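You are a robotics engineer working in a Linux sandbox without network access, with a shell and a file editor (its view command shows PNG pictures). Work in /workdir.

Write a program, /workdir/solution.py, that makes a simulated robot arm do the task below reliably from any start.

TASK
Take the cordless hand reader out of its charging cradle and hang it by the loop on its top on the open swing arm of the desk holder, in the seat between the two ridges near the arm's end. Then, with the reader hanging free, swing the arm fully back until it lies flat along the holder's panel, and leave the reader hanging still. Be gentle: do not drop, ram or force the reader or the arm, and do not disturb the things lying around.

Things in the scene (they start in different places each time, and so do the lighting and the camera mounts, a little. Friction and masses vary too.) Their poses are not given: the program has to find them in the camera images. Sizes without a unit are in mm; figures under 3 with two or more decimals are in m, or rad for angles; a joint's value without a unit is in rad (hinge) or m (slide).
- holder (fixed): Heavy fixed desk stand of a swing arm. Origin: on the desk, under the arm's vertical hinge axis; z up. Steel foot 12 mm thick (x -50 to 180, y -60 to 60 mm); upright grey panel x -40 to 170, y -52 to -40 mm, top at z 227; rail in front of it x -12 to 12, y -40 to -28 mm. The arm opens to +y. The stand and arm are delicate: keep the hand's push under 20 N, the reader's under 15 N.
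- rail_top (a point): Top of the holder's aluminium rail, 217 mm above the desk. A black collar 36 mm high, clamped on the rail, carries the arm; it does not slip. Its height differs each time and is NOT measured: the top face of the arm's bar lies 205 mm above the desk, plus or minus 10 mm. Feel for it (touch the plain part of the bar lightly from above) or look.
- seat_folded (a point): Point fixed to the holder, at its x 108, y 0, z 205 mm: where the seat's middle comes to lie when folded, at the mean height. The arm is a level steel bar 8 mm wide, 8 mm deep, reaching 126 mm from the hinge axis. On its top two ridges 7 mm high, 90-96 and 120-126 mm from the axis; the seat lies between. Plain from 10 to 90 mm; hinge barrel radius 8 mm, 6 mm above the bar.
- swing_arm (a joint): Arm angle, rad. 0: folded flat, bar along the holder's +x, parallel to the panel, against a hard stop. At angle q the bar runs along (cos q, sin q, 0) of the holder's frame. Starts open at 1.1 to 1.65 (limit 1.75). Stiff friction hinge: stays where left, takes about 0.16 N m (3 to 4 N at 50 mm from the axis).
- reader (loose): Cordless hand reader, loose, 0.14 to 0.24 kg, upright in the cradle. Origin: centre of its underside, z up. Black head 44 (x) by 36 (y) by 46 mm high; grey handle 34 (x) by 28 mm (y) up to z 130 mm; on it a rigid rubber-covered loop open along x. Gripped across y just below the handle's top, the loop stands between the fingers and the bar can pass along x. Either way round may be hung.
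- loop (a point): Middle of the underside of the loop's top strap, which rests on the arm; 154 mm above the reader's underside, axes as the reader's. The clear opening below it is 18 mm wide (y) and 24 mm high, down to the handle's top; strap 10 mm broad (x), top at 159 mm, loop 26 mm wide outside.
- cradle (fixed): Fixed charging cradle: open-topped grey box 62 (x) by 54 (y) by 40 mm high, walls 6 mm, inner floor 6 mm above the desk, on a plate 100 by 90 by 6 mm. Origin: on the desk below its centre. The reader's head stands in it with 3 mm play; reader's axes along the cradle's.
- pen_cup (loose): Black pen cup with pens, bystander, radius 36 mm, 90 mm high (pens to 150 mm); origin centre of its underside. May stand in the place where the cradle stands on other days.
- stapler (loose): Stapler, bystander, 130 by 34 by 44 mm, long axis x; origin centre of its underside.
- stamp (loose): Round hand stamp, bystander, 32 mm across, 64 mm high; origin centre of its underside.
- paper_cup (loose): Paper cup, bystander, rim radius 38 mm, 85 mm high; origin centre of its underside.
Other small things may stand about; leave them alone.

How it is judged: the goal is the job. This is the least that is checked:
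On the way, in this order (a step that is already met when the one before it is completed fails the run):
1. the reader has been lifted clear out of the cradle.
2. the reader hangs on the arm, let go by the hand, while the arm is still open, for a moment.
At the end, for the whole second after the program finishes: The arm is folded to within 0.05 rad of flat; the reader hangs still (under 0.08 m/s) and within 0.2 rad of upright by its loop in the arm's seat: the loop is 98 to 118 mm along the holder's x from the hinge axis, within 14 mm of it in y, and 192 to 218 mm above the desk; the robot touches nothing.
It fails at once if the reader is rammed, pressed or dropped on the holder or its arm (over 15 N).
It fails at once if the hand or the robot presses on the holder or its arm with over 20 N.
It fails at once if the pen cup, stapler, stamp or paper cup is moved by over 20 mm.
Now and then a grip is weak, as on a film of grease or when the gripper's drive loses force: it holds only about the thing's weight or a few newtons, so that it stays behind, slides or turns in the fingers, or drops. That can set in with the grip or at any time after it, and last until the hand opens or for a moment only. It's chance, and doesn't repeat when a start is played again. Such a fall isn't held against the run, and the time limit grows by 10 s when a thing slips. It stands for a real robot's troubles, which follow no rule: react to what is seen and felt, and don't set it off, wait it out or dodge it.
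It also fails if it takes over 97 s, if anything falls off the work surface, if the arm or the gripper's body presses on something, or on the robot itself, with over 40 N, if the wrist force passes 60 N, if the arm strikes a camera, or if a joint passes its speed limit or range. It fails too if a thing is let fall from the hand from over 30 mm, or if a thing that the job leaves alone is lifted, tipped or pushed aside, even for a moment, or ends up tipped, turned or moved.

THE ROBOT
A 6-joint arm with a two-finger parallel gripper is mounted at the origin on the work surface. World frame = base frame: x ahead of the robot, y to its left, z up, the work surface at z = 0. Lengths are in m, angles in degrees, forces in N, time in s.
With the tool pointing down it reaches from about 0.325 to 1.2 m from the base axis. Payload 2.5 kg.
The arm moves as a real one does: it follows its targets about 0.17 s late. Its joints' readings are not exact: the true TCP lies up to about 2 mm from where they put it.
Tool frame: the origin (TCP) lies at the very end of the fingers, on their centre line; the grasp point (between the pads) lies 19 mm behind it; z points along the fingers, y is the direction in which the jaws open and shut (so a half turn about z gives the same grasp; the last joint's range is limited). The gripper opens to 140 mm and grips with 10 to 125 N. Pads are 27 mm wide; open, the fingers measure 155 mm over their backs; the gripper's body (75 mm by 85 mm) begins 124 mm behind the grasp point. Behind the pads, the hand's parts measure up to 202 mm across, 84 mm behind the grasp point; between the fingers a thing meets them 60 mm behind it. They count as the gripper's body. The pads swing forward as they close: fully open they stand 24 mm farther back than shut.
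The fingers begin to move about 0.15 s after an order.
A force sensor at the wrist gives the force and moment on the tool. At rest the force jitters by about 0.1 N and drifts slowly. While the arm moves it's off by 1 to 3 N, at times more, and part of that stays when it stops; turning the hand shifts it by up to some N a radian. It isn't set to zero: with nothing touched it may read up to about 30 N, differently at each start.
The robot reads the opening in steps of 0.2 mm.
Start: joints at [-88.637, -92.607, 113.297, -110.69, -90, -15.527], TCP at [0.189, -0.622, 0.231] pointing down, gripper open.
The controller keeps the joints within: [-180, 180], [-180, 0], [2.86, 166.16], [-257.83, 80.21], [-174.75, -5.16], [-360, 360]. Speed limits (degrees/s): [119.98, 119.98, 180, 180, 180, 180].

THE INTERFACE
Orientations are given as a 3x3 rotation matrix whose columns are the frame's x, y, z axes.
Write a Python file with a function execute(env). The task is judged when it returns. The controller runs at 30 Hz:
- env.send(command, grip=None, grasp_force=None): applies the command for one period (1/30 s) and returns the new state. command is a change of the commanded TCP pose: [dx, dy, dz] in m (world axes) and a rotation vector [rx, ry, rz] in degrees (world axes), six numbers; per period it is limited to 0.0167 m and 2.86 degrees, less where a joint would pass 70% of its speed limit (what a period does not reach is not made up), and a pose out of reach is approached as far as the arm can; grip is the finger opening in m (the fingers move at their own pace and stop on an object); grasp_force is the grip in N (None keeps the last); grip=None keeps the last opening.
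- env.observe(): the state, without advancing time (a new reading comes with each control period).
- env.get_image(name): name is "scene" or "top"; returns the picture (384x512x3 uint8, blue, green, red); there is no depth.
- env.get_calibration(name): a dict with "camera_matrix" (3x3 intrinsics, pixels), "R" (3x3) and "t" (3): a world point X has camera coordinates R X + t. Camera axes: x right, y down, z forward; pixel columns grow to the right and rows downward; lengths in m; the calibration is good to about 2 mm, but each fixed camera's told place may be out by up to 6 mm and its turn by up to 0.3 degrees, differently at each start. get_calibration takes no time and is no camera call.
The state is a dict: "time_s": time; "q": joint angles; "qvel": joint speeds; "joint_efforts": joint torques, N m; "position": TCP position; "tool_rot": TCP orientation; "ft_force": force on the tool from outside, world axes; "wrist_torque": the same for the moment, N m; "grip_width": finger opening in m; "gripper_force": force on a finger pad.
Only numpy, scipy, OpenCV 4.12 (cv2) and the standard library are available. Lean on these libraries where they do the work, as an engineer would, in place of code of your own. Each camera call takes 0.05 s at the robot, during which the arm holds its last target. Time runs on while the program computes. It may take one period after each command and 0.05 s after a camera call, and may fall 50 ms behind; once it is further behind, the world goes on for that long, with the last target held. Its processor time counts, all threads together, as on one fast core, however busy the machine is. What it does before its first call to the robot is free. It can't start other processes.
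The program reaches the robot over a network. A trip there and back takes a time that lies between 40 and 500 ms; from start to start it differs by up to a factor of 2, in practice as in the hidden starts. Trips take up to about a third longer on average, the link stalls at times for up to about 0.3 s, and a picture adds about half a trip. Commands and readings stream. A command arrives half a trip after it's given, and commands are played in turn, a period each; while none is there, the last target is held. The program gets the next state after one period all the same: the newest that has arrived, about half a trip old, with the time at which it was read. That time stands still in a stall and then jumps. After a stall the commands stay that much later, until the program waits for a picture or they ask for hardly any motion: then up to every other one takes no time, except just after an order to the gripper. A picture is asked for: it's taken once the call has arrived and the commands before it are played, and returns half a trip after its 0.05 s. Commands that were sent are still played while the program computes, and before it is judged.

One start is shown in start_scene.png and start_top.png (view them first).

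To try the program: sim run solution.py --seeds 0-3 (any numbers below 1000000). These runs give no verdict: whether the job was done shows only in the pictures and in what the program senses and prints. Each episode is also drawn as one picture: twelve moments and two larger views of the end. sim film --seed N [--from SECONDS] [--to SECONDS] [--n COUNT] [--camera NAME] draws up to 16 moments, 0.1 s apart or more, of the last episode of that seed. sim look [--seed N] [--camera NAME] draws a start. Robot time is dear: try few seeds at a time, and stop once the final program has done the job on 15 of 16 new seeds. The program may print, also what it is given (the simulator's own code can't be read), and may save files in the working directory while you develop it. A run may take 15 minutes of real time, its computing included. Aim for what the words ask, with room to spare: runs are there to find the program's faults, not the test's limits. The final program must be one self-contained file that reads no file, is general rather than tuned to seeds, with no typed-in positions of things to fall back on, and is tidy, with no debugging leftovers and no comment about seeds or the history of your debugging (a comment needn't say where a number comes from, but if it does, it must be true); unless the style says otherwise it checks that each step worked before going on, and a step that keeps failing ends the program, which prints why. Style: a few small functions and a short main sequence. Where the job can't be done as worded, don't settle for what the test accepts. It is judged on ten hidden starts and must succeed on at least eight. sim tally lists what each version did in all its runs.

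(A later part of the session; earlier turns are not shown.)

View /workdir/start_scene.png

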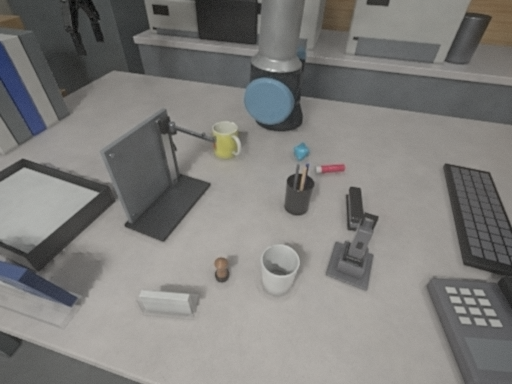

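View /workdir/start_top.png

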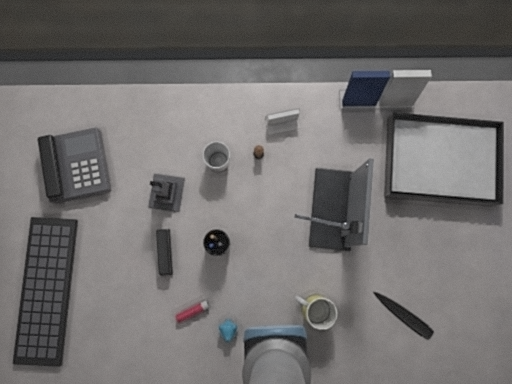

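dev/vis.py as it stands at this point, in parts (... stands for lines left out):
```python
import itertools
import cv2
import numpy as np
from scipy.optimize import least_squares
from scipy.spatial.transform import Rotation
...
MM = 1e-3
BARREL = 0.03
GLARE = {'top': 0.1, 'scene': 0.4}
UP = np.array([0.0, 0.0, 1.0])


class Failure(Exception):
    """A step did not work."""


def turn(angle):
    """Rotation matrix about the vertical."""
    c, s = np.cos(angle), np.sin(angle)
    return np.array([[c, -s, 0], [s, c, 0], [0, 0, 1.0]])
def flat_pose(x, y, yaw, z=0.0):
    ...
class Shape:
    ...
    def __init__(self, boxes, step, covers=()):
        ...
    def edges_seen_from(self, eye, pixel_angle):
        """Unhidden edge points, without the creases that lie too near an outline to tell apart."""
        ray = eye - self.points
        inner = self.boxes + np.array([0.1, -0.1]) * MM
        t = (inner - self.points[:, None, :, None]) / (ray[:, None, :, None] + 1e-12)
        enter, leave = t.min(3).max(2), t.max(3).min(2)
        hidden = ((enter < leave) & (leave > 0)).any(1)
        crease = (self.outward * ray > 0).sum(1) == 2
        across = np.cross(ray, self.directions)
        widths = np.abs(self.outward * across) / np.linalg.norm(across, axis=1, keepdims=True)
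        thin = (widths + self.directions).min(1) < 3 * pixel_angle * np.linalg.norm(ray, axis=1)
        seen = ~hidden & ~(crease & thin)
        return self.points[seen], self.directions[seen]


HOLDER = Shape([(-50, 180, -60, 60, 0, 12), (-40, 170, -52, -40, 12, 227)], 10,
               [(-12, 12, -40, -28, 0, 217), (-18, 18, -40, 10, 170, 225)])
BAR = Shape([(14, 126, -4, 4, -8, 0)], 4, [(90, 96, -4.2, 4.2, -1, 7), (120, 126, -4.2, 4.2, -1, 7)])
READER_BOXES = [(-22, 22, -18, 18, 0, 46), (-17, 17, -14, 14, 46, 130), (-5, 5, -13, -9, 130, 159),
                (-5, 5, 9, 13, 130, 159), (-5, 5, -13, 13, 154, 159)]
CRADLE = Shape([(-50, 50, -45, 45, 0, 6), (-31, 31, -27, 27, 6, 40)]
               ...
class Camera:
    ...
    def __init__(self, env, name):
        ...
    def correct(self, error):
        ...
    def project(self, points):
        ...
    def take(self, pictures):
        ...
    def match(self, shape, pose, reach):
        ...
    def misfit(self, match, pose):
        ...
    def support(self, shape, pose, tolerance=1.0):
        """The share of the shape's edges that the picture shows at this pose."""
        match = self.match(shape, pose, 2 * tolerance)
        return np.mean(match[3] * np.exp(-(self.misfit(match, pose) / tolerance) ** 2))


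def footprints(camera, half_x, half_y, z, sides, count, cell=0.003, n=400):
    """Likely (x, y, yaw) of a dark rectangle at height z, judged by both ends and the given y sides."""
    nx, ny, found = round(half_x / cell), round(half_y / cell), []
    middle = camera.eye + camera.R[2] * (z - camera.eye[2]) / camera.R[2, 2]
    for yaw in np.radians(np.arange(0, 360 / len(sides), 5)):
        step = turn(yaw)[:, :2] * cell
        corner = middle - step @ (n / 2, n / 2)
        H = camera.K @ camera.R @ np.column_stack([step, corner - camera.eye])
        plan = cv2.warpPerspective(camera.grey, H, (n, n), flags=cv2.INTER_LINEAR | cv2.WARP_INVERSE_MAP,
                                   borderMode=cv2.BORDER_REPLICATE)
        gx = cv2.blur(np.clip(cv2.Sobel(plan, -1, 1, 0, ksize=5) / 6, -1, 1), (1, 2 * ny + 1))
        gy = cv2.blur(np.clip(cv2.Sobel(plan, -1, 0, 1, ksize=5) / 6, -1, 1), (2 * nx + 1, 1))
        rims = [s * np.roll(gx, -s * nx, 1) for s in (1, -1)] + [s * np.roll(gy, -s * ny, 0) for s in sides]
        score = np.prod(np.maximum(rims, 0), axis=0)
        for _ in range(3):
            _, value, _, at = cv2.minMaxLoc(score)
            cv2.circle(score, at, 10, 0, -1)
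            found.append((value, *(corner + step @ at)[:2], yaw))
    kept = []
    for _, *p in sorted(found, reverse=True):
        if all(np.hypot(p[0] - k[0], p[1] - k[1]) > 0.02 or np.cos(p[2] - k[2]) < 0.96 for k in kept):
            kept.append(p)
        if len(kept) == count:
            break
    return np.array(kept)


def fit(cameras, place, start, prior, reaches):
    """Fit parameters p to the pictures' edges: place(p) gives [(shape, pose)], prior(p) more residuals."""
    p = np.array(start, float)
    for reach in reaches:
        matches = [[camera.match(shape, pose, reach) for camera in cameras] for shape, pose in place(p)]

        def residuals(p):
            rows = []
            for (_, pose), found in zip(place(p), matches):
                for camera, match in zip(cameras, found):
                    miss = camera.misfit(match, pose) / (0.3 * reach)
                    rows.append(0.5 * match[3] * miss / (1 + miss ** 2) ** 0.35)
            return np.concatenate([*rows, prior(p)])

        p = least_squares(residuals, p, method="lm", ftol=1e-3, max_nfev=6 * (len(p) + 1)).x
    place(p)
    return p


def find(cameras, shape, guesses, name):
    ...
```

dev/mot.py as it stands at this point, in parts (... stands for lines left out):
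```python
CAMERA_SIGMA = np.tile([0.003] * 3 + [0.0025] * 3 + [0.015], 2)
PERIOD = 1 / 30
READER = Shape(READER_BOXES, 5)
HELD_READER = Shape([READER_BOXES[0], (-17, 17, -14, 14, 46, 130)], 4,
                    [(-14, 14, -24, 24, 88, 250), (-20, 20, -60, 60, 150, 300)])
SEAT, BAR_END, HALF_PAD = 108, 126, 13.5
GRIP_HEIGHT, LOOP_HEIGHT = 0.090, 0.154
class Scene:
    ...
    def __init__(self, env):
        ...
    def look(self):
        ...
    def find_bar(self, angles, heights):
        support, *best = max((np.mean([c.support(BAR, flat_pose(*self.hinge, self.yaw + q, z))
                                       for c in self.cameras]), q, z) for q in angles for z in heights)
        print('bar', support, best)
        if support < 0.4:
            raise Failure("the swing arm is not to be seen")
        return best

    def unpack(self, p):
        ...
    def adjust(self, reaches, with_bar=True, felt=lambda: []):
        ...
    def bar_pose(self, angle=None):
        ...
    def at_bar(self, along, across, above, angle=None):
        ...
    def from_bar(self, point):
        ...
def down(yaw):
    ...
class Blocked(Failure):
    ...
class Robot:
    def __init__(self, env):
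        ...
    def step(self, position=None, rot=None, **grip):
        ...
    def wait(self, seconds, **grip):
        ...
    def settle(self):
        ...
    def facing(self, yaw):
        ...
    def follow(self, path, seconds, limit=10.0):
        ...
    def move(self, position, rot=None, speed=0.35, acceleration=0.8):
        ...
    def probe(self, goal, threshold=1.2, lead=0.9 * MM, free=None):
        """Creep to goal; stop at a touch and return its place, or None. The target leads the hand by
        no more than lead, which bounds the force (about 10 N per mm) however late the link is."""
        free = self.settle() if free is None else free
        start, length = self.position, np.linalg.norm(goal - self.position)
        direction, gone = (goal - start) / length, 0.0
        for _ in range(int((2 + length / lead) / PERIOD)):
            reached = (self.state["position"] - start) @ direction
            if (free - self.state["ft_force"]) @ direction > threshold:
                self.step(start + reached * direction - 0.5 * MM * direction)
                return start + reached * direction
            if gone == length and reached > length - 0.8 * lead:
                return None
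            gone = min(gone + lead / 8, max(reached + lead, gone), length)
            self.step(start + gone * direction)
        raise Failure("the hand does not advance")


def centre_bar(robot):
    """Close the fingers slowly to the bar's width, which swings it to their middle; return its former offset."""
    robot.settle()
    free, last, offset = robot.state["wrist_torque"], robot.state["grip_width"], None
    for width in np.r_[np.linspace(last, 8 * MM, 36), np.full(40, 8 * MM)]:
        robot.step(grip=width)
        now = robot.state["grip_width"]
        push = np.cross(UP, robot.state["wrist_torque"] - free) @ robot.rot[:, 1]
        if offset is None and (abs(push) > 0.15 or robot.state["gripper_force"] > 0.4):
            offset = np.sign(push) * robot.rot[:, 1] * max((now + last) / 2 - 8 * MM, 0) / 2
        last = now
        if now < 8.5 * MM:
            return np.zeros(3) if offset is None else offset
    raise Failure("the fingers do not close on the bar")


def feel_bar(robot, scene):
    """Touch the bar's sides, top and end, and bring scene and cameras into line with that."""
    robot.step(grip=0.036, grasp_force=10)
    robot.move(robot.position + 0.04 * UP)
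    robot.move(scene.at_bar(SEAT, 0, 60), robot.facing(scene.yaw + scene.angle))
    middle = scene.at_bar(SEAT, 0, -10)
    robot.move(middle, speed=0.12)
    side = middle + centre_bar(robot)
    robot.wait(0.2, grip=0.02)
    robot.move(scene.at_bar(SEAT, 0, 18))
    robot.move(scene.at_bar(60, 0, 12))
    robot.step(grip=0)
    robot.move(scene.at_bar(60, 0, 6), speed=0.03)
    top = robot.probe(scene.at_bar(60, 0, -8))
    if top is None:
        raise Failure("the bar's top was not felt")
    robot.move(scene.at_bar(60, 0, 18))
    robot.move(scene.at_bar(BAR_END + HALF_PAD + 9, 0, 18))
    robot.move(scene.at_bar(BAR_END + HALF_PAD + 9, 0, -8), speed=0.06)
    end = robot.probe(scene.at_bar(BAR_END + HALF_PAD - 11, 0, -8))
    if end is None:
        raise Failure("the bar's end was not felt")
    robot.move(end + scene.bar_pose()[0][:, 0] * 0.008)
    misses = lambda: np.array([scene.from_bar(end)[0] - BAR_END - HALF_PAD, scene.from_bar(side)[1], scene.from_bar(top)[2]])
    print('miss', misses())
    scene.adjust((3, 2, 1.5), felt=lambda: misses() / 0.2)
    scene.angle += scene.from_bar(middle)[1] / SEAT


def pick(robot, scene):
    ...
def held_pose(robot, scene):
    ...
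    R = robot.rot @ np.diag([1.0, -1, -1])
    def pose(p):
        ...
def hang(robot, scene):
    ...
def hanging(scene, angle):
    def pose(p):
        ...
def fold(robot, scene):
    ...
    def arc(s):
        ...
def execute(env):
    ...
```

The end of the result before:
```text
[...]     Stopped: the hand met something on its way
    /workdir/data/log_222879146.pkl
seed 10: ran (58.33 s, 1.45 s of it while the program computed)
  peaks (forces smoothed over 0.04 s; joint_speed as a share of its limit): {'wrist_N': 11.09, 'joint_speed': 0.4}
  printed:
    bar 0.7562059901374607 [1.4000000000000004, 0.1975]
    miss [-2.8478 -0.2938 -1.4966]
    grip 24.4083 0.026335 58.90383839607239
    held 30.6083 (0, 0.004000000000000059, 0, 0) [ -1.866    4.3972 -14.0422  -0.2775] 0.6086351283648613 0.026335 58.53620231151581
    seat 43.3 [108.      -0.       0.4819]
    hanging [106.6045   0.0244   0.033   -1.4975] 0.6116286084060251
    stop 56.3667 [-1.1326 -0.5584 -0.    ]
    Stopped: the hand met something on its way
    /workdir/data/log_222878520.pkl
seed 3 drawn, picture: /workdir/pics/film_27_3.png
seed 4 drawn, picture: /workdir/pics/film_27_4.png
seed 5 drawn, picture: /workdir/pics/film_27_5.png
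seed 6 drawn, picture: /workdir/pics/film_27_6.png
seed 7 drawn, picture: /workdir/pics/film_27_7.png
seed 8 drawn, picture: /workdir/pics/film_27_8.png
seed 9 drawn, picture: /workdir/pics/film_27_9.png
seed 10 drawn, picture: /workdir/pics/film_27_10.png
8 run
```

```bash
cd /workdir; cat > dev/t5.py <<'E'
import pickle,glob,cv2,numpy as np
D=[pickle.load(open(f,'rb')) for f in sorted(glob.glob('data/cap*'))]
o=[]
for d in D:
    g=d['top'][0].mean(2).astype('f4');g/=np.median(g)
    s=cv2.GaussianBlur(g,(0,0),1.0);m=np.hypot(*np.gradient(s))
    im=d['top'][0].copy();im[m>.03]=(0,255,255);im[m>.05]=(0,0,255)
    o.append(cv2.resize(im[100:320,130:410],None,fx=1.7,fy=1.7))
cv2.imwrite('/tmp/a.png',np.vstack([np.hstack(o[4*i:4*i+4]) for i in range(4)]))
E
python3 dev/t5.py
```

View /tmp/a.png

View /workdir/pics/film_27_7.png

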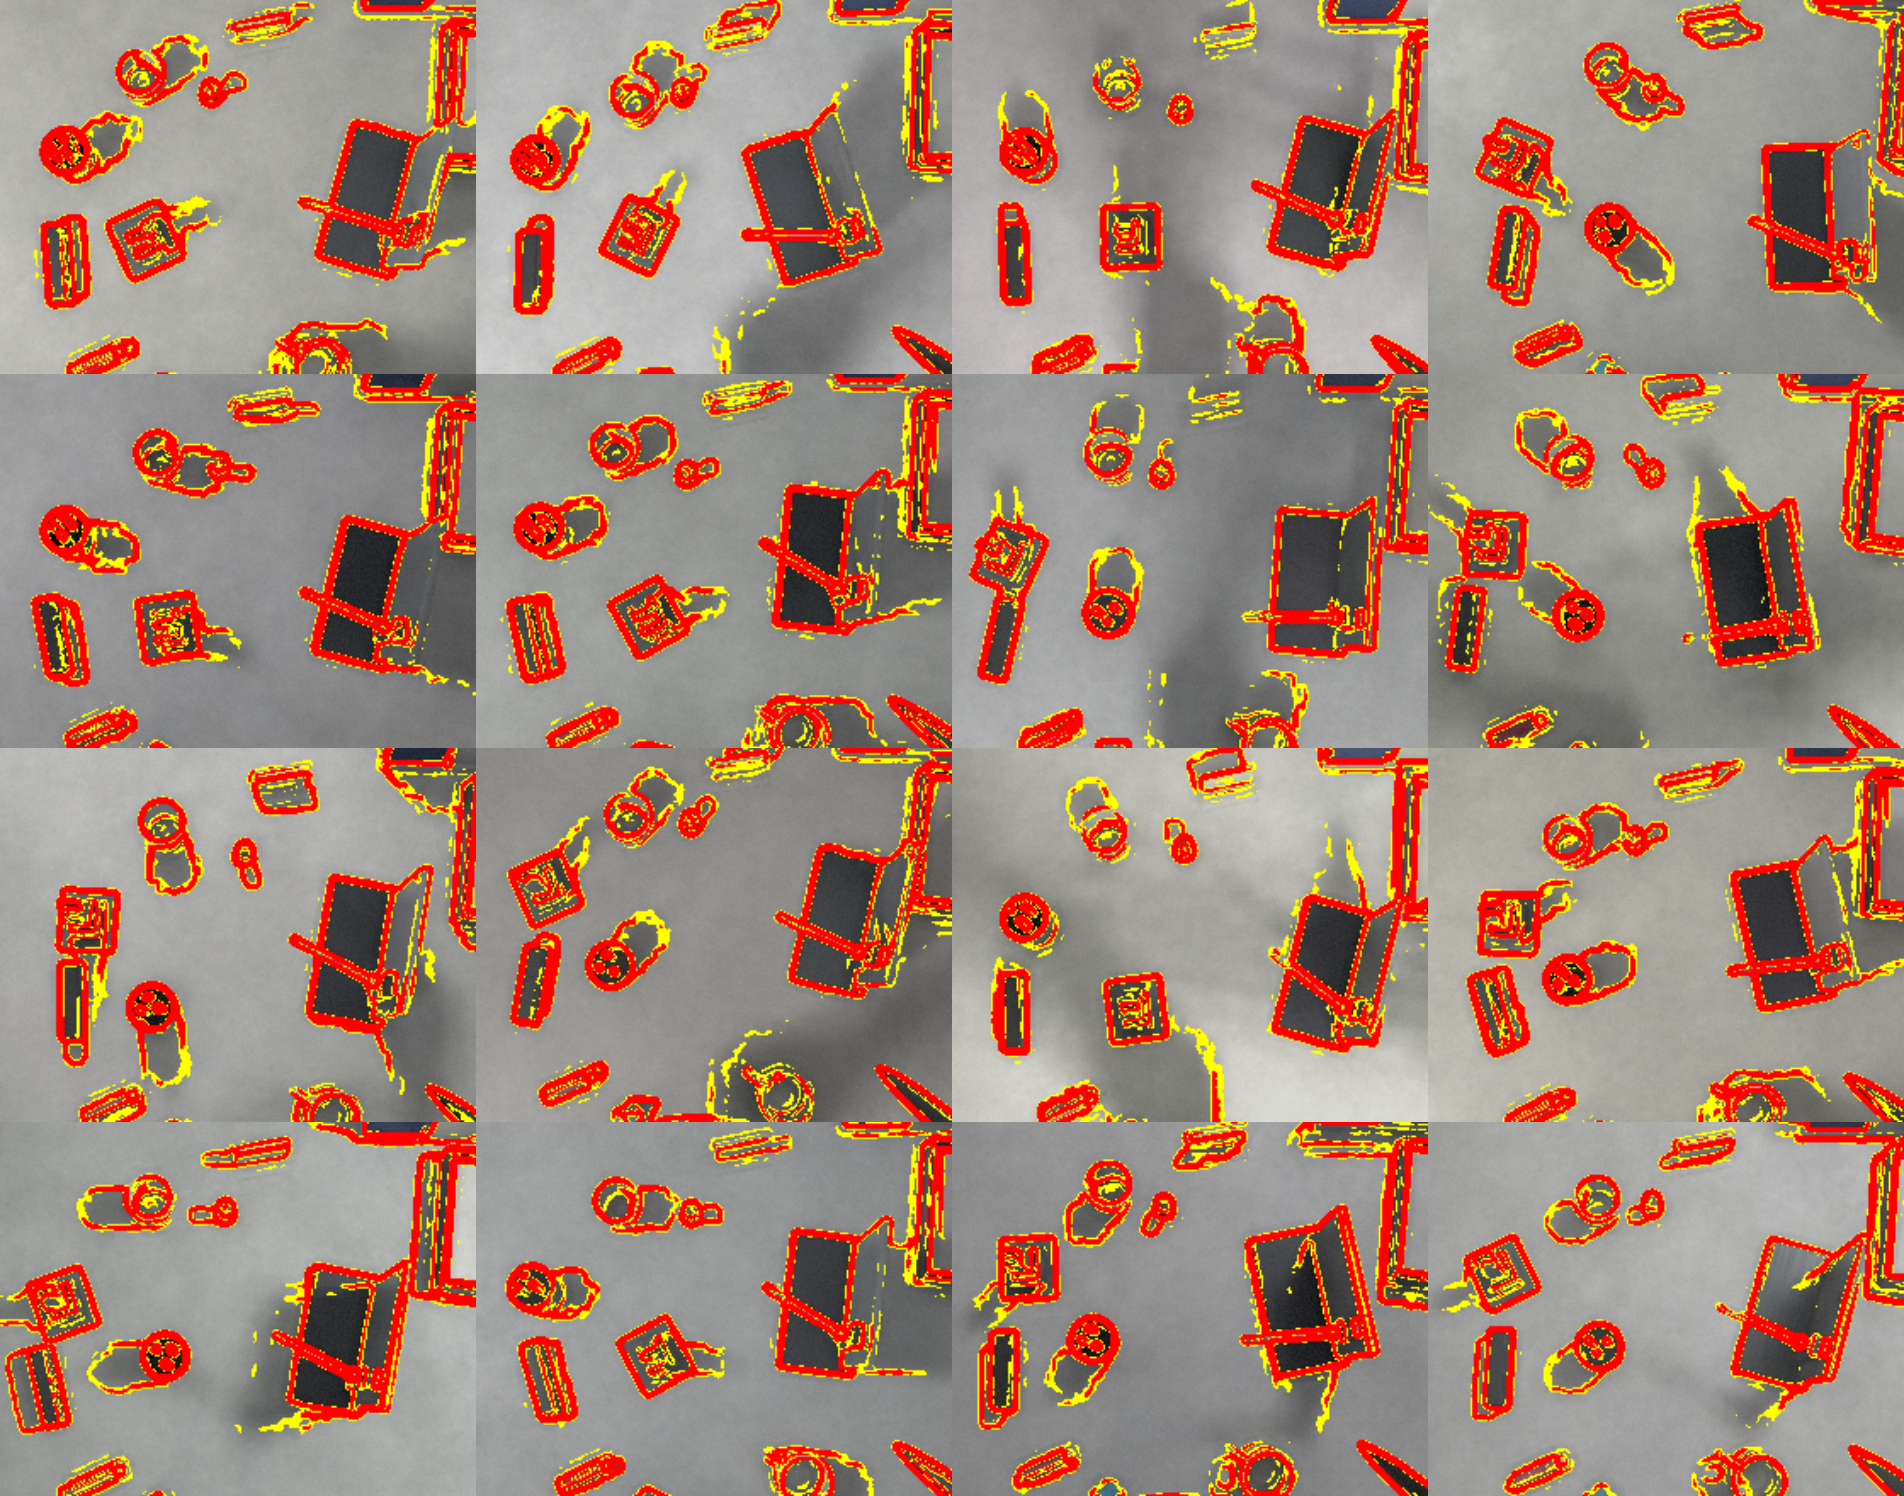

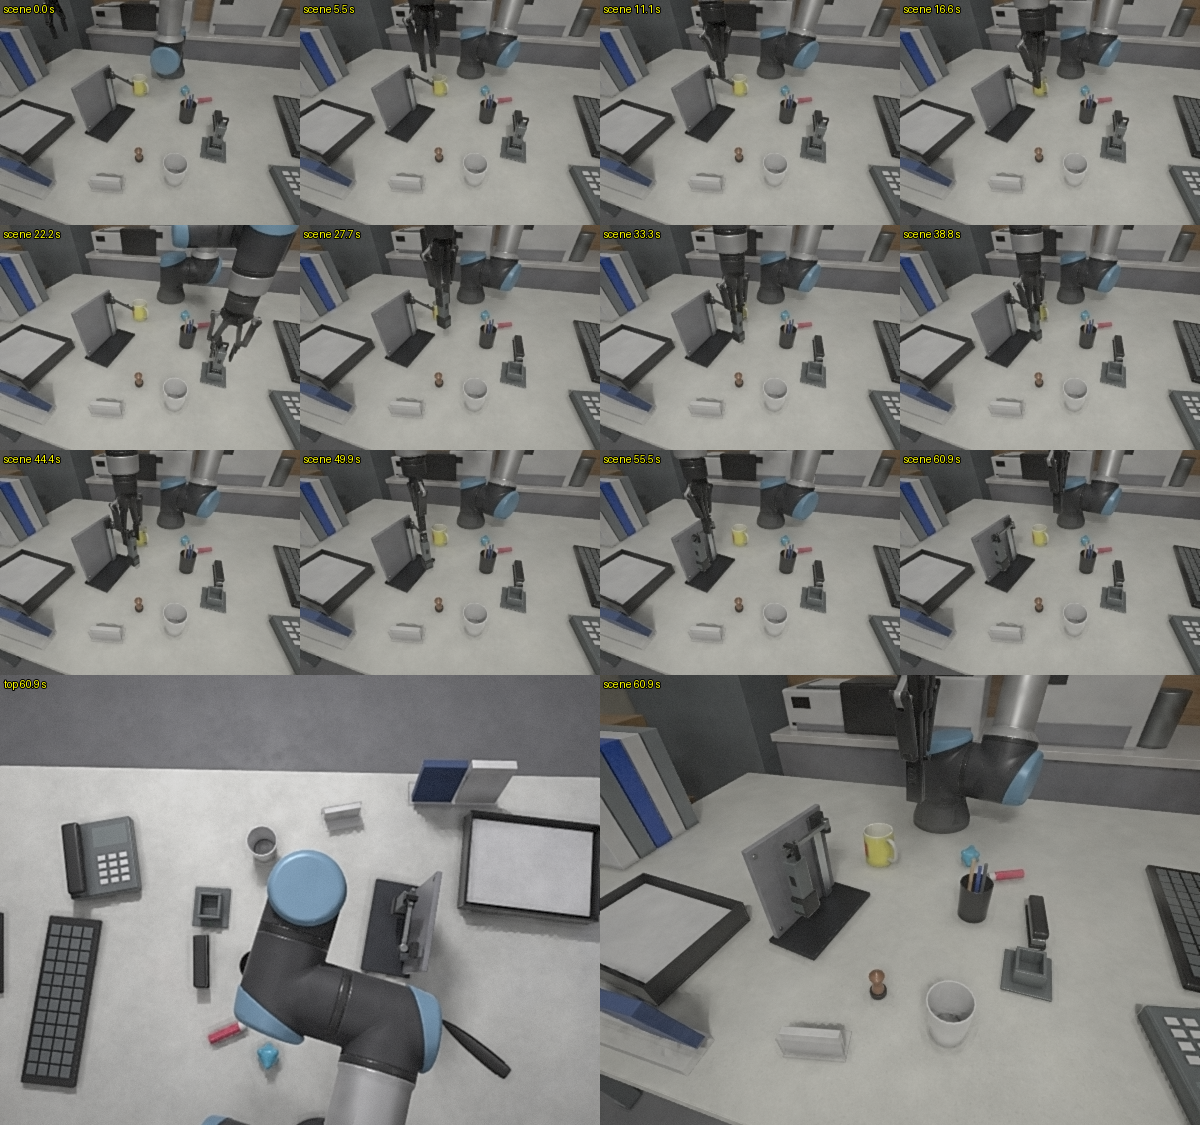

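```bash
cd /workdir; cat > solution.py <<'E'
"""Hang the hand reader on the holder's swing arm and fold the arm flat.

Box models are fitted to the edges in both cameras. That is not exact enough for the loop, so the
fingers then touch the bar's sides, top and end, and the touches correct the fit and the cameras.
A pose is (rotation, origin). Lengths are in m, except in box models and along the bar (mm).
"""
import itertools

import cv2
import numpy as np
from scipy.optimize import least_squares
from scipy.spatial.transform import Rotation

cv2.setNumThreads(1)

MM, PERIOD, UP = 1e-3, 1 / 30, np.array([0.0, 0.0, 1.0])

BAR_END, SEAT, HALF_PAD = 126, 108, 13.5    # mm
PASS_HEIGHT = 11.5                          # mm of strap above the bar: centres bar and ridge in the loop
WAIT_AT = (165, 0, PASS_HEIGHT + 20)        # mm, the loop's place off the bar's end while the grip is checked
GRIP_HEIGHT, LOOP_HEIGHT = 0.090, 0.154     # fingertips and strap above the reader's underside
LEAN = np.radians(25)                       # of the hand, where it cannot take the reader along its axis
SAFE_HEIGHT = 0.28                          # fingertips well over the holder

BARREL = 0.03                               # lens distortion
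GLARE = {"top": 0.1, "scene": 0.4}          # pixels by which bright areas eat into dark ones
SEEN_TOO_HIGH = 2.5 * MM                    # bias of the fit of the held reader
CAMERA_SIGMA = [0.003] * 3 + [0.0025] * 3 + [0.015]    # place, turn, distortion


class Failure(Exception):
    """A step did not work."""


class Slipped(Failure):
    """The reader has moved in the fingers or left them."""


def turn(angle, axis=UP):
    return cv2.Rodrigues(angle * np.asarray(axis, float))[0]


def flat_pose(x, y, yaw, z=0.0):
    return turn(yaw), np.array([x, y, z])


def heading(vector):
    return np.arctan2(vector[1], vector[0])


def loop_of(pose):
    return pose[1] + LOOP_HEIGHT * pose[0][:, 2]


# ---------------------------------------------------------------- seeing

class Shape:
    """Boxes (x0, x1, y0, y1, z0, z1) with points along their edges; covers are boxes that only hide."""

    def __init__(self, boxes, step, covers=()):
        self.boxes = np.array([*boxes, *covers], float).reshape(-1, 3, 2) * MM
        rows = []
        for box, axis in itertools.product(self.boxes[:len(boxes)], range(3)):
            spans, along = list(box), np.eye(3)[axis]
            spans[axis] = np.linspace(*box[axis], 2 * int(np.ptp(box[axis]) / (step * MM)) + 1)[1::2]
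            rows += [(p, along, 2 * (p - box.mean(1)) * (1 - along)) for p in itertools.product(*spans)]
        self.points, self.directions, self.outward = np.array(rows).transpose(1, 0, 2)

    def edges_seen_from(self, eye, pixel_angle):
        """Unhidden edge points, without the creases that lie too near an outline to tell apart."""
        ray = eye - self.points
        inner = self.boxes + np.array([0.1, -0.1]) * MM
        t = (inner - self.points[:, None, :, None]) / (ray[:, None, :, None] + 1e-12)
        enter, leave = t.min(3).max(2), t.max(3).min(2)
        hidden = ((enter < leave) & (leave > 0)).any(1)
        crease = (self.outward * ray > 0).sum(1) == 2
        across = np.cross(ray, self.directions)
        widths = np.abs(self.outward * across) / np.linalg.norm(across, axis=1, keepdims=True)
        thin = (widths + self.directions).min(1) < 3 * pixel_angle * np.linalg.norm(ray, axis=1)
        seen = ~hidden & ~(crease & thin)
        return self.points[seen], self.directions[seen]


READER_BOXES = [(-22, 22, -18, 18, 0, 46), (-17, 17, -14, 14, 46, 130),
                (-5, 5, -13, -9, 130, 159), (-5, 5, 9, 13, 130, 159), (-5, 5, -13, 13, 154, 159)]
READER = Shape(READER_BOXES, 5)
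HELD_READER = Shape(READER_BOXES[:2], 4, [(-14, 14, -24, 24, 88, 250), (-20, 20, -60, 60, 150, 300)])
CRADLED_READER = Shape(READER_BOXES, 5, [(-31, 31, -27, 27, -6, 34)])
CRADLE = Shape([(-50, 50, -45, 45, 0, 6), (-31, 31, -27, 27, 6, 40),
                *np.add(READER_BOXES, (0, 0, 0, 0, 6, 6))], 6)
HOLDER = Shape([(-50, 180, -60, 60, 0, 12), (-40, 170, -52, -40, 12, 227)], 10,
               [(-12, 12, -40, -28, 0, 217), (-18, 18, -40, 10, 170, 225)])
BAR = Shape([(14, 126, -4, 4, -8, 0)], 4, [(90, 96, -4.2, 4.2, -1, 7), (120, 126, -4.2, 4.2, -1, 7)])


class Camera:
    """A fixed camera with its correction and its latest picture."""

    def __init__(self, env, name):
        self.env, self.name = env, name
        told = env.get_calibration(name)
        self.K, self.told_R = np.array(told["camera_matrix"]), np.array(told["R"])
        self.told_eye = -self.told_R.T @ told["t"]
        self.correct(np.zeros(7))
        self.look()

    def correct(self, error):
        self.eye = self.told_eye + error[:3]
        self.R = self.told_R @ turn(1, error[3:6])
        self.barrel = BARREL + error[6]

    def look(self):
        grey = self.env.get_image(self.name).mean(2, dtype=np.float32)
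        self.grey = grey / np.median(grey)

    def project(self, points):
        p = (points - self.eye) @ self.R.T
        p = p[:, :2] / p[:, 2:]
        return p * (1 - self.barrel * (p ** 2).sum(1, keepdims=True)) @ self.K[:2, :2].T + self.K[:2, 2]

    def match(self, shape, pose, reach):
        """Pair the shape's visible edge points with the picture's edges up to reach pixels away."""
        R, origin = pose
        points, directions = shape.edges_seen_from(R.T @ (self.eye - origin), 1 / self.K[0, 0])
        pixels = self.project(points @ R.T + origin)
        along = self.project((points + MM * directions) @ R.T + origin) - pixels
        along /= np.linalg.norm(along, axis=1, keepdims=True)
        normals = along[:, ::-1] * (1, -1)
        offsets = np.arange(-reach - 1, reach + 1.01, 0.25)
        grid = (pixels[:, None, None] + offsets[:, None, None] * normals[:, None, None]
                + np.array([[-1], [0], [1]]) * along[:, None, None]).astype(np.float32)
        profile = cv2.remap(self.grey, grid.reshape(len(grid), -1, 2), None, cv2.INTER_CUBIC,
                            borderMode=cv2.BORDER_REPLICATE).reshape(grid.shape[:3]).mean(2)
        rise = profile[:, 4:] - profile[:, :-4]
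        before, slope, after = np.abs([rise[:, :-2], rise[:, 1:-1], rise[:, 2:]])
        peaks = offsets[3:-3] + 0.125 * (before - after) / np.minimum(before - 2 * slope + after, -1e-6)
        merit = ((slope >= before) & (slope > after)) * np.sqrt(slope) * np.exp(-(peaks / reach) ** 2)
        best = np.arange(len(points)), merit.argmax(1)
        weights = np.clip((slope[best] - 0.015) / 0.06, 0, 1) * (merit[best] > 0)
        shifts = peaks[best] + GLARE[self.name] * np.sign(rise[:, 1:-1][best])
        return points, pixels + shifts[:, None] * normals, normals, weights

    def misfit(self, match, pose):
        points, pixels, normals, _ = match
        return ((self.project(points @ pose[0].T + pose[1]) - pixels) * normals).sum(1)

    def support(self, shape, pose, tolerance=1.0):
        """The share of the shape's edges that the picture shows at this pose."""
        match = self.match(shape, pose, 2 * tolerance)
        return np.mean(match[3] * np.exp(-(self.misfit(match, pose) / tolerance) ** 2))


def footprints(camera, picture, half_size, z, sides, count, cell=0.003, n=400):
    """Likely (x, y, yaw) of a dark rectangle at height z, judged by both ends and the given y sides."""
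    nx, ny = np.round(np.divide(half_size, cell)).astype(int)
    middle = camera.eye + camera.R[2] * (z - camera.eye[2]) / camera.R[2, 2]
    found, kept = [], []
    for yaw in np.radians(np.arange(0, 360 / len(sides), 5)):
        step = turn(yaw)[:, :2] * cell
        corner = middle - step @ (n / 2, n / 2)
        plan = cv2.warpPerspective(picture, camera.K @ camera.R @ np.c_[step, corner - camera.eye], (n, n),
                                   flags=cv2.INTER_LINEAR | cv2.WARP_INVERSE_MAP, borderMode=cv2.BORDER_REPLICATE)
        gx = cv2.blur(np.clip(cv2.Sobel(plan, -1, 1, 0, ksize=5) / 6, -1, 1), (1, 2 * ny + 1))
        gy = cv2.blur(np.clip(cv2.Sobel(plan, -1, 0, 1, ksize=5) / 6, -1, 1), (2 * nx + 1, 1))
        rims = [s * np.roll(gx, -s * nx, 1) for s in (1, -1)] + [s * np.roll(gy, -s * ny, 0) for s in sides]
        score = np.prod(np.maximum(rims, 0), axis=0)
        for _ in range(3):
            _, value, _, at = cv2.minMaxLoc(score)
            cv2.circle(score, at, 10, 0, -1)
            found.append((value, *(corner + step @ at)[:2], yaw))
    for _, x, y, yaw in sorted(found, reverse=True):
        if all(np.hypot(x - k[0], y - k[1]) > 0.02 or np.cos(yaw - k[2]) < 0.96 for k in kept):
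            kept.append((x, y, yaw))
    return kept[:count]


def fit(cameras, place, start, prior, reaches):
    """Fit parameters p to the pictures' edges: place(p) gives [(shape, pose)], prior(p) more residuals."""
    p = np.array(start, float)
    for reach in reaches:
        matches = [[camera.match(shape, pose, reach) for camera in cameras] for shape, pose in place(p)]

        def residuals(p):
            rows = []
            for (_, pose), found in zip(place(p), matches):
                for camera, match in zip(cameras, found):
                    miss = camera.misfit(match, pose) / (0.3 * reach)
                    rows.append(0.5 * match[3] * miss / (1 + miss ** 2) ** 0.35)
            return np.concatenate([*rows, prior(p)])

        p = least_squares(residuals, p, method="lm", ftol=1e-3, max_nfev=6 * (len(p) + 1)).x
    return p


def slide_to_fit(cameras, shape, guess):
    """Slide and turn the guessed pose to fit each camera on its own; return mean support and pose."""
    def pose(p):
        return turn(p[2]) @ guess[0], guess[1] + (p[0], p[1], 0)

    fits = [fit([camera], lambda p: [(shape, pose(p))], np.zeros(3), lambda p: p / (0.01, 0.01, 0.05), (5, 3, 2))
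            for camera in cameras]
    return np.mean([c.support(shape, pose(p)) for c, p in zip(cameras, fits)]), pose(np.mean(fits, axis=0))


def best_of(findings, least, name):
    """The best of some (support, value), which must have the least support given."""
    support, value = max(findings, key=lambda finding: finding[0])
    if support < least:
        raise Failure(f"cannot see {name}")
    return value


class Scene:
    """Where holder, swing arm and cradle are in the robot's frame, and the cameras that tell."""

    def __init__(self, env):
        self.cameras = self.top, self.side = Camera(env, "top"), Camera(env, "scene")
        self.first_picture = self.top.grey
        feet = [flat_pose(*p) for p in footprints(self.top, self.top.grey, (0.115, 0.05), 0.012, (1,), 4)]
        plates = [flat_pose(*p) for p in footprints(self.top, self.top.grey, (0.05, 0.045), 0.006, (1, -1), 6)]
        holder = best_of([slide_to_fit(self.cameras, HOLDER, (R, middle - R @ (0.065, 0.01, 0)))
                          for R, middle in feet], 0.5, "the holder")
        cradle = best_of([slide_to_fit(self.cameras, CRADLE, pose) for pose in plates], 0.5, "the cradled reader")
        self.values = np.r_[holder[1][:2], heading(holder[0][:, 0]), cradle[1][:2], heading(cradle[0][:, 0]),
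                            np.zeros(16), 0.205]
        self.adjust((6, 4, 3, 2), with_bar=False)
        self.values[21:] = self.find_bar(np.arange(1.0, 1.76, 0.02), np.arange(0.195, 0.216, 0.0025))
        self.adjust((2, 1.5))

    def unpack(self, p):
        self.hinge, self.yaw, self.cradle = p[:2], p[2], p[3:6]
        self.top.correct(p[6:13])
        self.side.correct(p[13:20])
        self.desk, self.angle, self.height = p[20:]
        return [(HOLDER, flat_pose(*p[:3], self.desk)), (CRADLE, flat_pose(*self.cradle, self.desk)),
                (BAR, self.bar_pose())]

    def adjust(self, reaches, with_bar=True, felt=tuple):
        """Fit things and camera errors together; felt() gives the misses of the touches."""
        def prior(p):
            return np.r_[p[6:20] / np.tile(CAMERA_SIGMA, 2), p[20] / MM,
                         (p[21:] - self.values[21:]) / (0.1, 0.01), felt()]

        self.values = fit(self.cameras, lambda p: self.unpack(p)[:2 + with_bar], self.values, prior, reaches)
        self.unpack(self.values)

    def find_bar(self, angles, heights):
        return best_of([(np.mean([c.support(BAR, flat_pose(*self.hinge, self.yaw + q, z)) for c in self.cameras]),
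                         (q, z)) for q in angles for z in heights], 0.35, "the swing arm")

    def bar_pose(self, angle=None):
        return flat_pose(*self.hinge, self.yaw + (self.angle if angle is None else angle), self.height)

    def at_bar(self, along, across, above, angle=None):
        """The point so many mm from where the hinge axis meets the top of the bar."""
        R, origin = self.bar_pose(angle)
        return origin + R @ (along, across, above) * MM

    def from_bar(self, point):
        R, origin = self.bar_pose()
        return R.T @ (point - origin) / MM

    def cradled_pose(self):
        return flat_pose(*self.cradle, self.desk + 0.006)

    def clearance(self, points):
        """Distance from desk points to the nearest thing or sharp shadow at the start, the cradle aside."""
        smooth = cv2.GaussianBlur(self.first_picture, (0, 0), 1)
        free = np.uint8((np.hypot(*np.gradient(smooth)) < 0.06) & (smooth > 0.4))
        R, origin = self.cradled_pose()
        cv2.fillConvexPoly(free, cv2.convexHull(np.int32(self.top.project(
            CRADLE.points * (1.2, 1.2, 1.1) @ R.T + origin))), 1)
        distance = cv2.distanceTransform(free, cv2.DIST_L2, 5) * self.top.eye[2] / self.top.K[0, 0]
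        pixels = np.float32(self.top.project(np.array(points) * (1, 1, 0)))
        return cv2.remap(distance, pixels[None], None, cv2.INTER_LINEAR)[0]

    def clear_spot(self):
        """A place on the desk off the bar's end, with room also on the side away from the robot."""
        spots = np.array([self.at_bar(along, across, 0) * (1, 1, 0) + self.desk * UP
                          for along in range(180, 221, 10) for across in range(-60, 61, 10)])
        outward = spots / np.linalg.norm(spots, axis=1, keepdims=True)
        room = np.min([self.clearance(spots), self.clearance(spots + 0.05 * outward) + 0.01,
                       np.linalg.norm(spots - self.cradled_pose()[1], axis=1) - 0.06], axis=0)
        return best_of(zip(room, spots), 0.03, "a clear place for the reader")


def see_held(robot, scene):
    """The pose of the reader in the downward hand, and whether it has slid or turned there."""
    def pose(p):
        level = robot.rot * (1, -1, -1)
        R = level @ turn(p[2], (0, 1, 0))
        return R, robot.position + level[:, 0] * p[0] + R[:, 2] * (p[1] - GRIP_HEIGHT)

    robot.settle()
    scene.side.look()
    guesses = [(0, z * MM, pitch) for z in range(-66, 7, 2) for pitch in (-0.2, -0.1, 0, 0.1, 0.2)]
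    guess = max(guesses, key=lambda p: scene.side.support(HELD_READER, pose(p), 1.5) + 0.05 * (p[1] >= 0 == p[2]))
    p = fit([scene.side], lambda p: [(HELD_READER, pose(p))], guess, lambda p: p / (0.002, 0.03, 0.05), (3, 2, 1.5))
    if scene.side.support(HELD_READER, pose(p)) < 0.3:
        raise Slipped("the reader is not to be seen in the hand")
    p[1] -= SEEN_TOO_HIGH
    return pose(p), p[1] < -4 * MM or abs(p[2]) > 0.09


def see_hanging(scene):
    """Support and pose of the reader hanging in the seat or, if that fits clearly better, on the end ridge."""
    findings = []
    for along, above, doubt in ((SEAT, 0, 0), (BAR_END - 3, 7, 0.05)):
        def pose(p):
            R = scene.bar_pose()[0] @ turn(1, (p[2], p[3], 0))
            return R, scene.at_bar(along + p[0], p[1], above) - LOOP_HEIGHT * R[:, 2]

        p = fit([scene.side], lambda p: [(READER, pose(p))], np.zeros(4), lambda p: p / (3, 3, 0.05, 0.05), (3, 2, 1.5))
        findings.append((scene.side.support(READER, pose(p)) - doubt, pose(p)))
    return max(findings, key=lambda finding: finding[0])


def is_seated(scene, pose):
    along, across, above = scene.from_bar(loop_of(pose))
    return abs(along - SEAT) < 9 and abs(across) < 10 and abs(above) < 4 and pose[0][2, 2] > np.cos(0.15)


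def find_reader(scene):
    """Look for the reader on the arm, in the cradle, and standing or lying where the desk has got darker."""
    change = scene.top.grey - scene.first_picture
    guesses = [flat_pose(x, y, yaw + quarter, scene.desk) for quarter in (0, np.pi / 2)
               for x, y, yaw in footprints(scene.top, change, (0.022, 0.018), 0.046, (1, -1), 3)]
    for x, y, yaw in footprints(scene.top, change, (0.065, 0.017), 0.025, (1, -1), 3):
        for end, (roll, height) in itertools.product((0, np.pi), ((0, 0.022), (np.pi / 2, 0.018))):
            R = turn(yaw + end) @ turn(np.radians(93), (0, 1, 0)) @ turn(roll)
            guesses.append((R, np.array([x, y, scene.desk + height]) - 0.065 * R[:, 2] * (1, 1, 0)))
    findings = [slide_to_fit(scene.cameras, READER, pose) for pose in guesses]
    findings += [slide_to_fit(scene.cameras, CRADLED_READER, scene.cradled_pose()), see_hanging(scene)]
    return best_of(findings, 0.45, "the reader in a place where it can be gripped")


# ---------------------------------------------------------------- moving

class Robot:
    """The arm and its commanded pose."""

    def __init__(self, env):
        self.env, self.state = env, env.observe()
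        self.position, self.rot = np.array(self.state["position"]), np.array(self.state["tool_rot"])
        self.least_width = -1.0     # fingers closer than this have lost their hold

    def step(self, position=None, rot=None, **grip):
        position = self.position if position is None else np.array(position)
        rot = self.rot if rot is None else rot
        swing = Rotation.from_matrix(rot @ self.rot.T).as_rotvec(degrees=True)
        self.state = self.env.send(np.r_[position - self.position, swing], **grip)
        self.position, self.rot = position, rot
        if self.state["grip_width"] < self.least_width:
            self.least_width = -1.0
            raise Slipped("the reader has slipped from the pads")

    def wait(self, seconds, **grip):
        for _ in range(round(seconds / PERIOD)):
            self.step(**grip)

    def wait_for(self, condition, seconds, what):
        for _ in range(round(seconds / PERIOD)):
            self.step()
            if condition(self.state):
                return
        raise Failure(f"waited in vain for {what}")

    def settle(self):
        """Wait for the hand to arrive; return the force at rest."""
        self.wait_for(lambda s: np.linalg.norm(s["position"] - self.position) < 0.5 * MM, 2.5, "the hand to arrive")
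        forces = []
        for _ in range(6):
            self.step()
            forces.append(self.state["ft_force"])
        return np.mean(forces[2:], axis=0)

    def open(self, width):
        self.least_width = -1.0
        for w in np.linspace(self.state["grip_width"], width, 12):
            self.step(grip=w)
        self.wait_for(lambda s: s["grip_width"] > width - 8 * MM, 2, "the fingers to open")

    def facing(self, yaw):
        """The nearer of the two downward attitudes in which the pads' faces run along yaw."""
        return max((turn(a) * (1, -1, -1) for a in (yaw, yaw + np.pi)), key=lambda R: np.trace(R @ self.rot.T))

    def follow(self, path, seconds):
        """Go smoothly along path(s), s from 0 to 1, which should be free."""
        free = self.state["ft_force"]
        for u in np.linspace(0, np.pi, int(seconds / PERIOD) + 2)[1:]:
            self.step(*path((1 - np.cos(u)) / 2))
            if np.linalg.norm(self.state["ft_force"] - free) > 15:
                self.step(self.state["position"])
                raise Failure("the hand has met something on its way")

    def move(self, position, rot=None, speed=0.35, acceleration=0.8):
        p0, r0 = self.position, self.rot
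        swing = Rotation.from_matrix((r0 if rot is None else rot) @ r0.T).as_rotvec()
        length = np.linalg.norm(position - p0)
        seconds = np.pi / 2 * max(length / speed, np.linalg.norm(swing) / 1.3, np.sqrt(2 * length / acceleration))
        self.follow(lambda s: (p0 + s * (position - p0), turn(s, swing) @ r0), seconds)

    def rise_to(self, z, **pace):
        self.move(self.position + max(z - self.position[2], 0) * UP, **pace)

    def probe(self, goal, threshold=1.5, lead=0.9 * MM):
        """Creep to goal; stop at a touch and return its place, or None if there was none.

        The target runs at most lead ahead of the hand. That bounds the force, at about 10 N per mm,
        however late the link is."""
        free, start = self.settle(), self.position
        length = np.linalg.norm(goal - start)
        direction, gone = (goal - start) / length, 0.0
        for _ in range(int((2 + length / lead) / PERIOD)):
            reached = (self.state["position"] - start) @ direction
            if (free - self.state["ft_force"]) @ direction > threshold:
                self.step(start + (reached - 0.3 * MM) * direction)
                self.wait(0.3)
                return start + reached * direction
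            if gone == length and reached > length - 0.8 * lead:
                return None
            gone = min(gone + lead / 8, max(reached + lead, gone), length)
            self.step(start + gone * direction)
        raise Failure("the hand does not advance")

    def touch(self, goal, what, **options):
        place = self.probe(goal, **options)
        if place is None:
            raise Failure(f"did not feel {what}")
        return place


def stand_back_and_look(robot, scene):
    robot.rise_to(SAFE_HEIGHT)
    robot.move(scene.at_bar(-30, -130, 100, angle=0), robot.facing(heading(robot.rot[:, 1]) + np.pi / 2))
    robot.wait(0.3)
    for camera in scene.cameras:
        camera.look()


# ---------------------------------------------------------------- the job

def centre_bar(robot):
    """Close the fingers slowly to the bar's width, which swings it to their middle; return where it was."""
    robot.settle()
    free, last, offset = robot.state["wrist_torque"], robot.state["grip_width"], 0.0
    for width in np.r_[np.linspace(last, 8 * MM, 36), np.full(40, 8 * MM)]:
        robot.step(grip=width)
        now = robot.state["grip_width"]
        push = np.cross(UP, robot.state["wrist_torque"] - free) @ robot.rot[:, 1]
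        if not offset and abs(push) > 0.15:
            offset = np.sign(push) * max((now + last) / 2 - 8 * MM, 0) / 2
        if now < 8.5 * MM:
            return robot.position + offset * robot.rot[:, 1]
        last = now
    raise Failure("the fingers do not close on the bar")


def feel_bar(robot, scene):
    """Touch the bar's sides, top and end, and bring the scene into line with that."""
    robot.step(grip=0.036, grasp_force=10)
    robot.rise_to(SAFE_HEIGHT)
    robot.move(scene.at_bar(SEAT, 0, 60), robot.facing(scene.yaw + scene.angle))
    middle = scene.at_bar(SEAT, 0, -10)
    robot.move(middle, speed=0.12)
    side = centre_bar(robot)
    robot.open(0.024)
    robot.move(scene.at_bar(SEAT, 0, 20))
    robot.move(scene.at_bar(60, 0, 14))
    robot.step(grip=0)
    robot.move(scene.at_bar(60, 0, 6), speed=0.03)
    top = robot.touch(scene.at_bar(60, 0, -8), "the bar's top")
    robot.move(scene.at_bar(60, 0, 20))
    robot.move(scene.at_bar(BAR_END + HALF_PAD + 9, 0, 20))
    robot.move(scene.at_bar(BAR_END + HALF_PAD + 9, 0, -8), speed=0.06)
    end = robot.touch(scene.at_bar(BAR_END + HALF_PAD - 11, 0, -8), "the bar's end")
    robot.move(end + 0.008 * scene.bar_pose()[0][:, 0])
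    scene.adjust((3, 2, 1.5), felt=lambda: np.array(
        [scene.from_bar(end)[0] - BAR_END - HALF_PAD, scene.from_bar(side)[1], scene.from_bar(top)[2]]) / 0.2)
    scene.angle += scene.from_bar(middle)[1] / SEAT


def grip(robot, point, rot, width):
    """Come in along the fingers and close on the handle, which is so wide."""
    robot.rise_to(SAFE_HEIGHT - 0.04)
    robot.step(grip=width + 0.027)
    robot.move(point + rot[:, 2] * (0.24 - point[2]) / rot[2, 2], rot)
    robot.move(point, speed=0.18)
    robot.settle()
    for w in np.linspace(width + 0.027, width - 0.008, 12):
        robot.step(grip=w, grasp_force=60)
    robot.wait(0.5, grip=0)
    robot.wait_for(lambda s: s["grip_width"] < width + 3 * MM, 1.5, "the fingers to close on the handle")
    if robot.state["grip_width"] < width - 4 * MM:
        raise Slipped("the fingers have missed the handle")
    robot.least_width = width - 2.6 * MM


def stand_reader(robot, scene, pose):
    """Stand the reader, now held at pose, upright on a clear place of the desk and let go."""
    rot, position = pose[0].T @ robot.rot, pose[0].T @ (robot.position - pose[1])
    spot, yaw = scene.clear_spot(), heading(pose[0][:, 0])
    if rot[2, 2] > -0.7:
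        yaw = heading(spot) - heading(-rot[:, 2])       # the wrist will lean away from the robot
        robot.move(spot + SAFE_HEIGHT * UP, turn(heading(turn(yaw) @ rot[:, 1]) + np.pi / 2) * (1, -1, -1), 0.2)
    goal = spot + turn(yaw) @ position
    robot.move(np.r_[goal[:2], robot.position[2]], speed=0.15)
    robot.move(goal + 8 * MM * UP, turn(yaw) @ rot, speed=0.15)
    robot.touch(goal - 10 * MM * UP, "the desk under the reader", lead=1.3 * MM)
    robot.open(0.06)


def is_awkward(scene, pose):
    """Whether the reader lies on the desk, or stands where the bar is in the hand's way."""
    along, across, above = scene.from_bar(loop_of(pose))
    return pose[0][2, 2] < 0.7 or (above < -20 and along < BAR_END + 40 and abs(across) < 50)


def retrieve(robot, scene, pose):
    """Take an awkwardly placed reader with a leaning hand and stand it where it can be gripped properly."""
    R, origin = pose
    point, width = origin + GRIP_HEIGHT * R[:, 2], 0.028
    if R[2, 2] < 0.7:
        away, point = R[:, 2], point - 3 * MM * UP
        width = 0.034 if abs(R[2, 1]) > 0.7 else width
    else:
        away = R[:, 0] * np.sign(R[:, 0] @ scene.bar_pose()[0][:, 0])
    sideways = np.cross(UP, away)
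    room = scene.clearance([point + 0.03 * sideways, point - 0.03 * sideways, point + 0.07 * away])
    if np.any(room < (0.012, 0.012, 0.02)):
        raise Failure("the reader has fallen too near something to be picked up")
    rot = turn(LEAN, sideways) @ robot.facing(heading(away))
    grip(robot, point, rot, width)
    robot.move(point + rot[:, 2] * (SAFE_HEIGHT - point[2]) / rot[2, 2], speed=0.2, acceleration=0.5)
    stand_reader(robot, scene, (R, origin + robot.position - point))


def carry_to_bar(robot, scene):
    """Lift the reader over the things on the desk and bring it down off the bar's end."""
    goal = scene.at_bar(*WAIT_AT) + (GRIP_HEIGHT - LOOP_HEIGHT) * UP
    robot.move(robot.position + 0.045 * UP, speed=0.06)
    robot.rise_to(GRIP_HEIGHT + 0.17, speed=0.2, acceleration=0.5)
    robot.least_width = 0.02
    robot.move(np.r_[goal[:2], robot.position[2]], robot.facing(scene.yaw + scene.angle), 0.25, 0.5)
    robot.move(goal, speed=0.2, acceleration=0.5)


def thread(robot, scene):
    """Pass the loop over the bar's end; return the hand's offset from the loop, or None if it cannot pass."""
    pose, moved = see_held(robot, scene)
    if moved:
        return None
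    robot.least_width = robot.state["grip_width"] - 1.2 * MM
    offset = np.r_[(robot.position - loop_of(pose))[:2], GRIP_HEIGHT - LOOP_HEIGHT]
    robot.move(scene.at_bar(BAR_END + 21, 0, PASS_HEIGHT) + offset, speed=0.08)
    if robot.probe(scene.at_bar(BAR_END, 0, PASS_HEIGHT) + offset) is None:
        return offset
    robot.move(scene.at_bar(WAIT_AT[0], 0, PASS_HEIGHT) + offset, speed=0.05)
    robot.move(scene.at_bar(*WAIT_AT) + offset, speed=0.08)
    return None


def try_to_hang(robot, scene, pose):
    """Take the upright reader from pose into the seat; return whether it is seen hanging there."""
    grip(robot, pose[1] + GRIP_HEIGHT * pose[0][:, 2], robot.facing(heading(pose[0][:, 0])), 0.028)
    offset = robot.position - loop_of(pose)
    if scene.from_bar(loop_of(pose))[2] < -20:
        carry_to_bar(robot, scene)
        offset = thread(robot, scene)
    if offset is None:
        print("The reader does not sit right in the hand: setting it down for a new grip.")
        stand_reader(robot, scene, see_held(robot, scene)[0])
        return False
    robot.move(scene.at_bar(SEAT, 0, PASS_HEIGHT) + offset, speed=0.02)
    if robot.probe(scene.at_bar(SEAT, 0, -4) + offset, lead=0.8 * MM) is None:
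        raise Slipped("the seat was not felt")
    robot.open(0.05)
    robot.rise_to(scene.height + 0.035, speed=0.15)
    scene.side.look()
    support, pose = see_hanging(scene)
    return support > 0.45 and is_seated(scene, pose)


def let_go(robot, scene):
    """After a slip: if the fingers still have the reader's top, lower it until it rests, then open."""
    robot.settle()
    lowest = scene.desk + 0.125
    if robot.state["grip_width"] > 0.02 and robot.position[2] > lowest and robot.rot[2, 2] < -0.99:
        robot.probe(np.r_[robot.position[:2], lowest], lead=1.1 * MM)
    robot.open(0.055)


def hang_reader(robot, scene):
    pose = scene.cradled_pose()
    for _ in range(4):
        try:
            if is_awkward(scene, pose):
                retrieve(robot, scene, pose)
            elif try_to_hang(robot, scene, pose):
                return
        except Slipped as slip:
            print(f"At {robot.state['time_s']:.1f} s {slip}.")
            let_go(robot, scene)
        stand_back_and_look(robot, scene)
        angle, _ = scene.find_bar(scene.angle + np.arange(-0.2, 0.2, 0.01), [scene.height])
        if abs(angle - scene.angle) > 0.025:
            scene.angle = angle
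        pose = find_reader(scene)
        if is_seated(scene, pose):
            return
    raise Failure("the reader is still not on the arm after four attempts")


def push_arm_shut(robot, scene):
    """Push the bar's plain part round with the side of the shut fingers until the stop is felt."""
    radius, across, depth = 60, HALF_PAD + 4, -9
    start, end = max(scene.angle, 0) + 0.1, 0.09
    robot.step(grip=0, grasp_force=20)
    rot = robot.facing(scene.yaw + start + np.pi / 2)
    robot.move(scene.at_bar(radius, across, 35, start), rot)
    robot.move(scene.at_bar(radius, across, depth, start), speed=0.08)

    def arc(s):
        return scene.at_bar(radius, across, depth, start + s * (end - start)), turn(s * (end - start)) @ rot

    robot.follow(arc, 3.0 * start)
    robot.move(scene.at_bar(radius, across + 1, depth, end), turn(-start) @ rot)
    outward = scene.bar_pose(0)[0][:, 1]
    robot.touch(robot.position - 0.014 * outward, "the arm's stop", threshold=5.5, lead=1.0 * MM)
    robot.move(robot.position + 0.008 * outward, speed=0.05)


def fold_arm(robot, scene):
    for _ in range(2):
        push_arm_shut(robot, scene)
        stand_back_and_look(robot, scene)
        scene.angle, _ = scene.find_bar(np.arange(-0.03, 0.6, 0.01), [scene.height])
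        if not is_seated(scene, best_of([see_hanging(scene)], 0.35, "the reader on the folded arm")):
            raise Failure("the reader does not hang right in the seat")
        if scene.angle < 0.035:
            return
    raise Failure(f"the arm stays {scene.angle:.2f} rad open")


def execute(env):
    try:
        scene, robot = Scene(env), Robot(env)
        feel_bar(robot, scene)
        hang_reader(robot, scene)
        fold_arm(robot, scene)
        print(f"Done: the reader is seen in the seat, the arm at {scene.angle:.2f} rad.")
    except Failure as failure:
        print(f"Stopped: {failure}.")
E
cat > dev/t6.py <<'E'
import sys,pickle,glob,time;sys.path.insert(0,'.')
from solution import *
import solution as S
np.set_printoptions(suppress=True, linewidth=200, precision=2, legacy='1.25')
for f in sorted(glob.glob('data/cap*')):
    d=pickle.load(open(f,'rb'))
    class E:
        def get_calibration(s,n): return d['c'+n]
        def get_image(s,n): return d[n][0]
    t=time.process_time();sc=Scene(E());t=time.process_time()-t
    sp=sc.clear_spot()
    print('%.2f'%t,sc.from_bar(sp),sc.clearance([sp,sc.at_bar(165,0,0)])*1e3,'absent',round(see_hanging(sc)[0],2),'cradled',round(slide_to_fit(sc.cameras,CRADLED_READER,sc.cradled_pose())[0],2))
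for f in sorted(glob.glob('data/log_2228*')):
    L=pickle.load(open(f,'rb'))
    T=np.array([s['time_s'] for s in L['S']]);F=np.array([s['ft_force'] for s in L['S']])
    t0=L['I'][2][2]['time_s'];m=(T>t0+1.5)&(T<t0+8.5)
    print('creep noise',F[m].std(0),np.abs(F[m]-F[m].mean(0)).max(0),'max dt',np.diff(T).max())
E
OMP_NUM_THREADS=1 python3 dev/t6.py
```

```text
1.00 [ 210.    -30.   -213.43] [93.35 55.59] absent 0.14 cradled 0.72
0.96 [ 180.     60.   -203.18] [93.71 49.81] absent 0.12 cradled 0.73
1.03 [ 190.     20.   -202.79] [84.99 52.73] absent 0.21 cradled 0.78
1.02 [ 210.    -20.   -203.53] [97.18 58.6 ] absent 0.15 cradled 0.73
1.00 [ 210.    -20.   -209.17] [98.84 59.74] absent 0.13 cradled 0.73
0.94 [ 190.     20.   -203.19] [67.68 48.22] absent 0.22 cradled 0.75
0.95 [ 190.     60.   -207.73] [115.49  84.91] absent 0.24 cradled 0.74
0.89 [ 190.    60.  -202.3] [95.05 51.03] absent 0.08 cradled 0.69
0.96 [ 190.     60.   -212.08] [102.68  46.91] absent 0.21 cradled 0.69
0.96 [ 210.     20.   -197.75] [98.99 54.46] absent 0.17 cradled 0.65
0.92 [ 210.     20.   -213.22] [108.74  58.7 ] absent 0.15 cradled 0.74
0.98 [ 190.     60.   -212.58] [110.61  62.41] absent 0.17 cradled 0.71
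1.01 [ 210.   -30.  -200.4] [91.08 51.31] absent 0.18 cradled 0.72
0.98 [ 180.     30.   -214.93] [78.22 48.31] absent 0.24 cradled 0.71
0.95 [ 210.     60.   -205.88] [121.35  58.95] absent 0.18 cradled 0.65
0.93 [ 210.     -0.   -197.72] [92.36 50.28] absent 0.23 cradled 0.7
creep noise [0.09 0.1  0.1 ] [0.26 0.28 0.33] max dt 0.44170000000000087
creep noise [0.11 0.11 0.1 ] [0.25 0.31 0.27] max dt 0.4166000000000025
creep noise [0.1  0.1  0.09] [0.31 0.31 0.34] max dt 0.4167000000000023
creep noise [0.11 0.11 0.11] [0.33 0.29 0.32] max dt 0.5416999999999987
creep noise [0.1 0.1 0.1] [0.32 0.42 0.28] max dt 0.6916999999999973
creep noise [0.1 0.1 0.1] [0.29 0.31 0.27] max dt 0.48329999999999984
creep noise [0.11 0.11 0.12] [0.34 0.36 0.33] max dt 0.3999999999999986
creep noise [0.11 0.11 0.09] [0.33 0.26 0.28] max dt 0.5167000000000002
```

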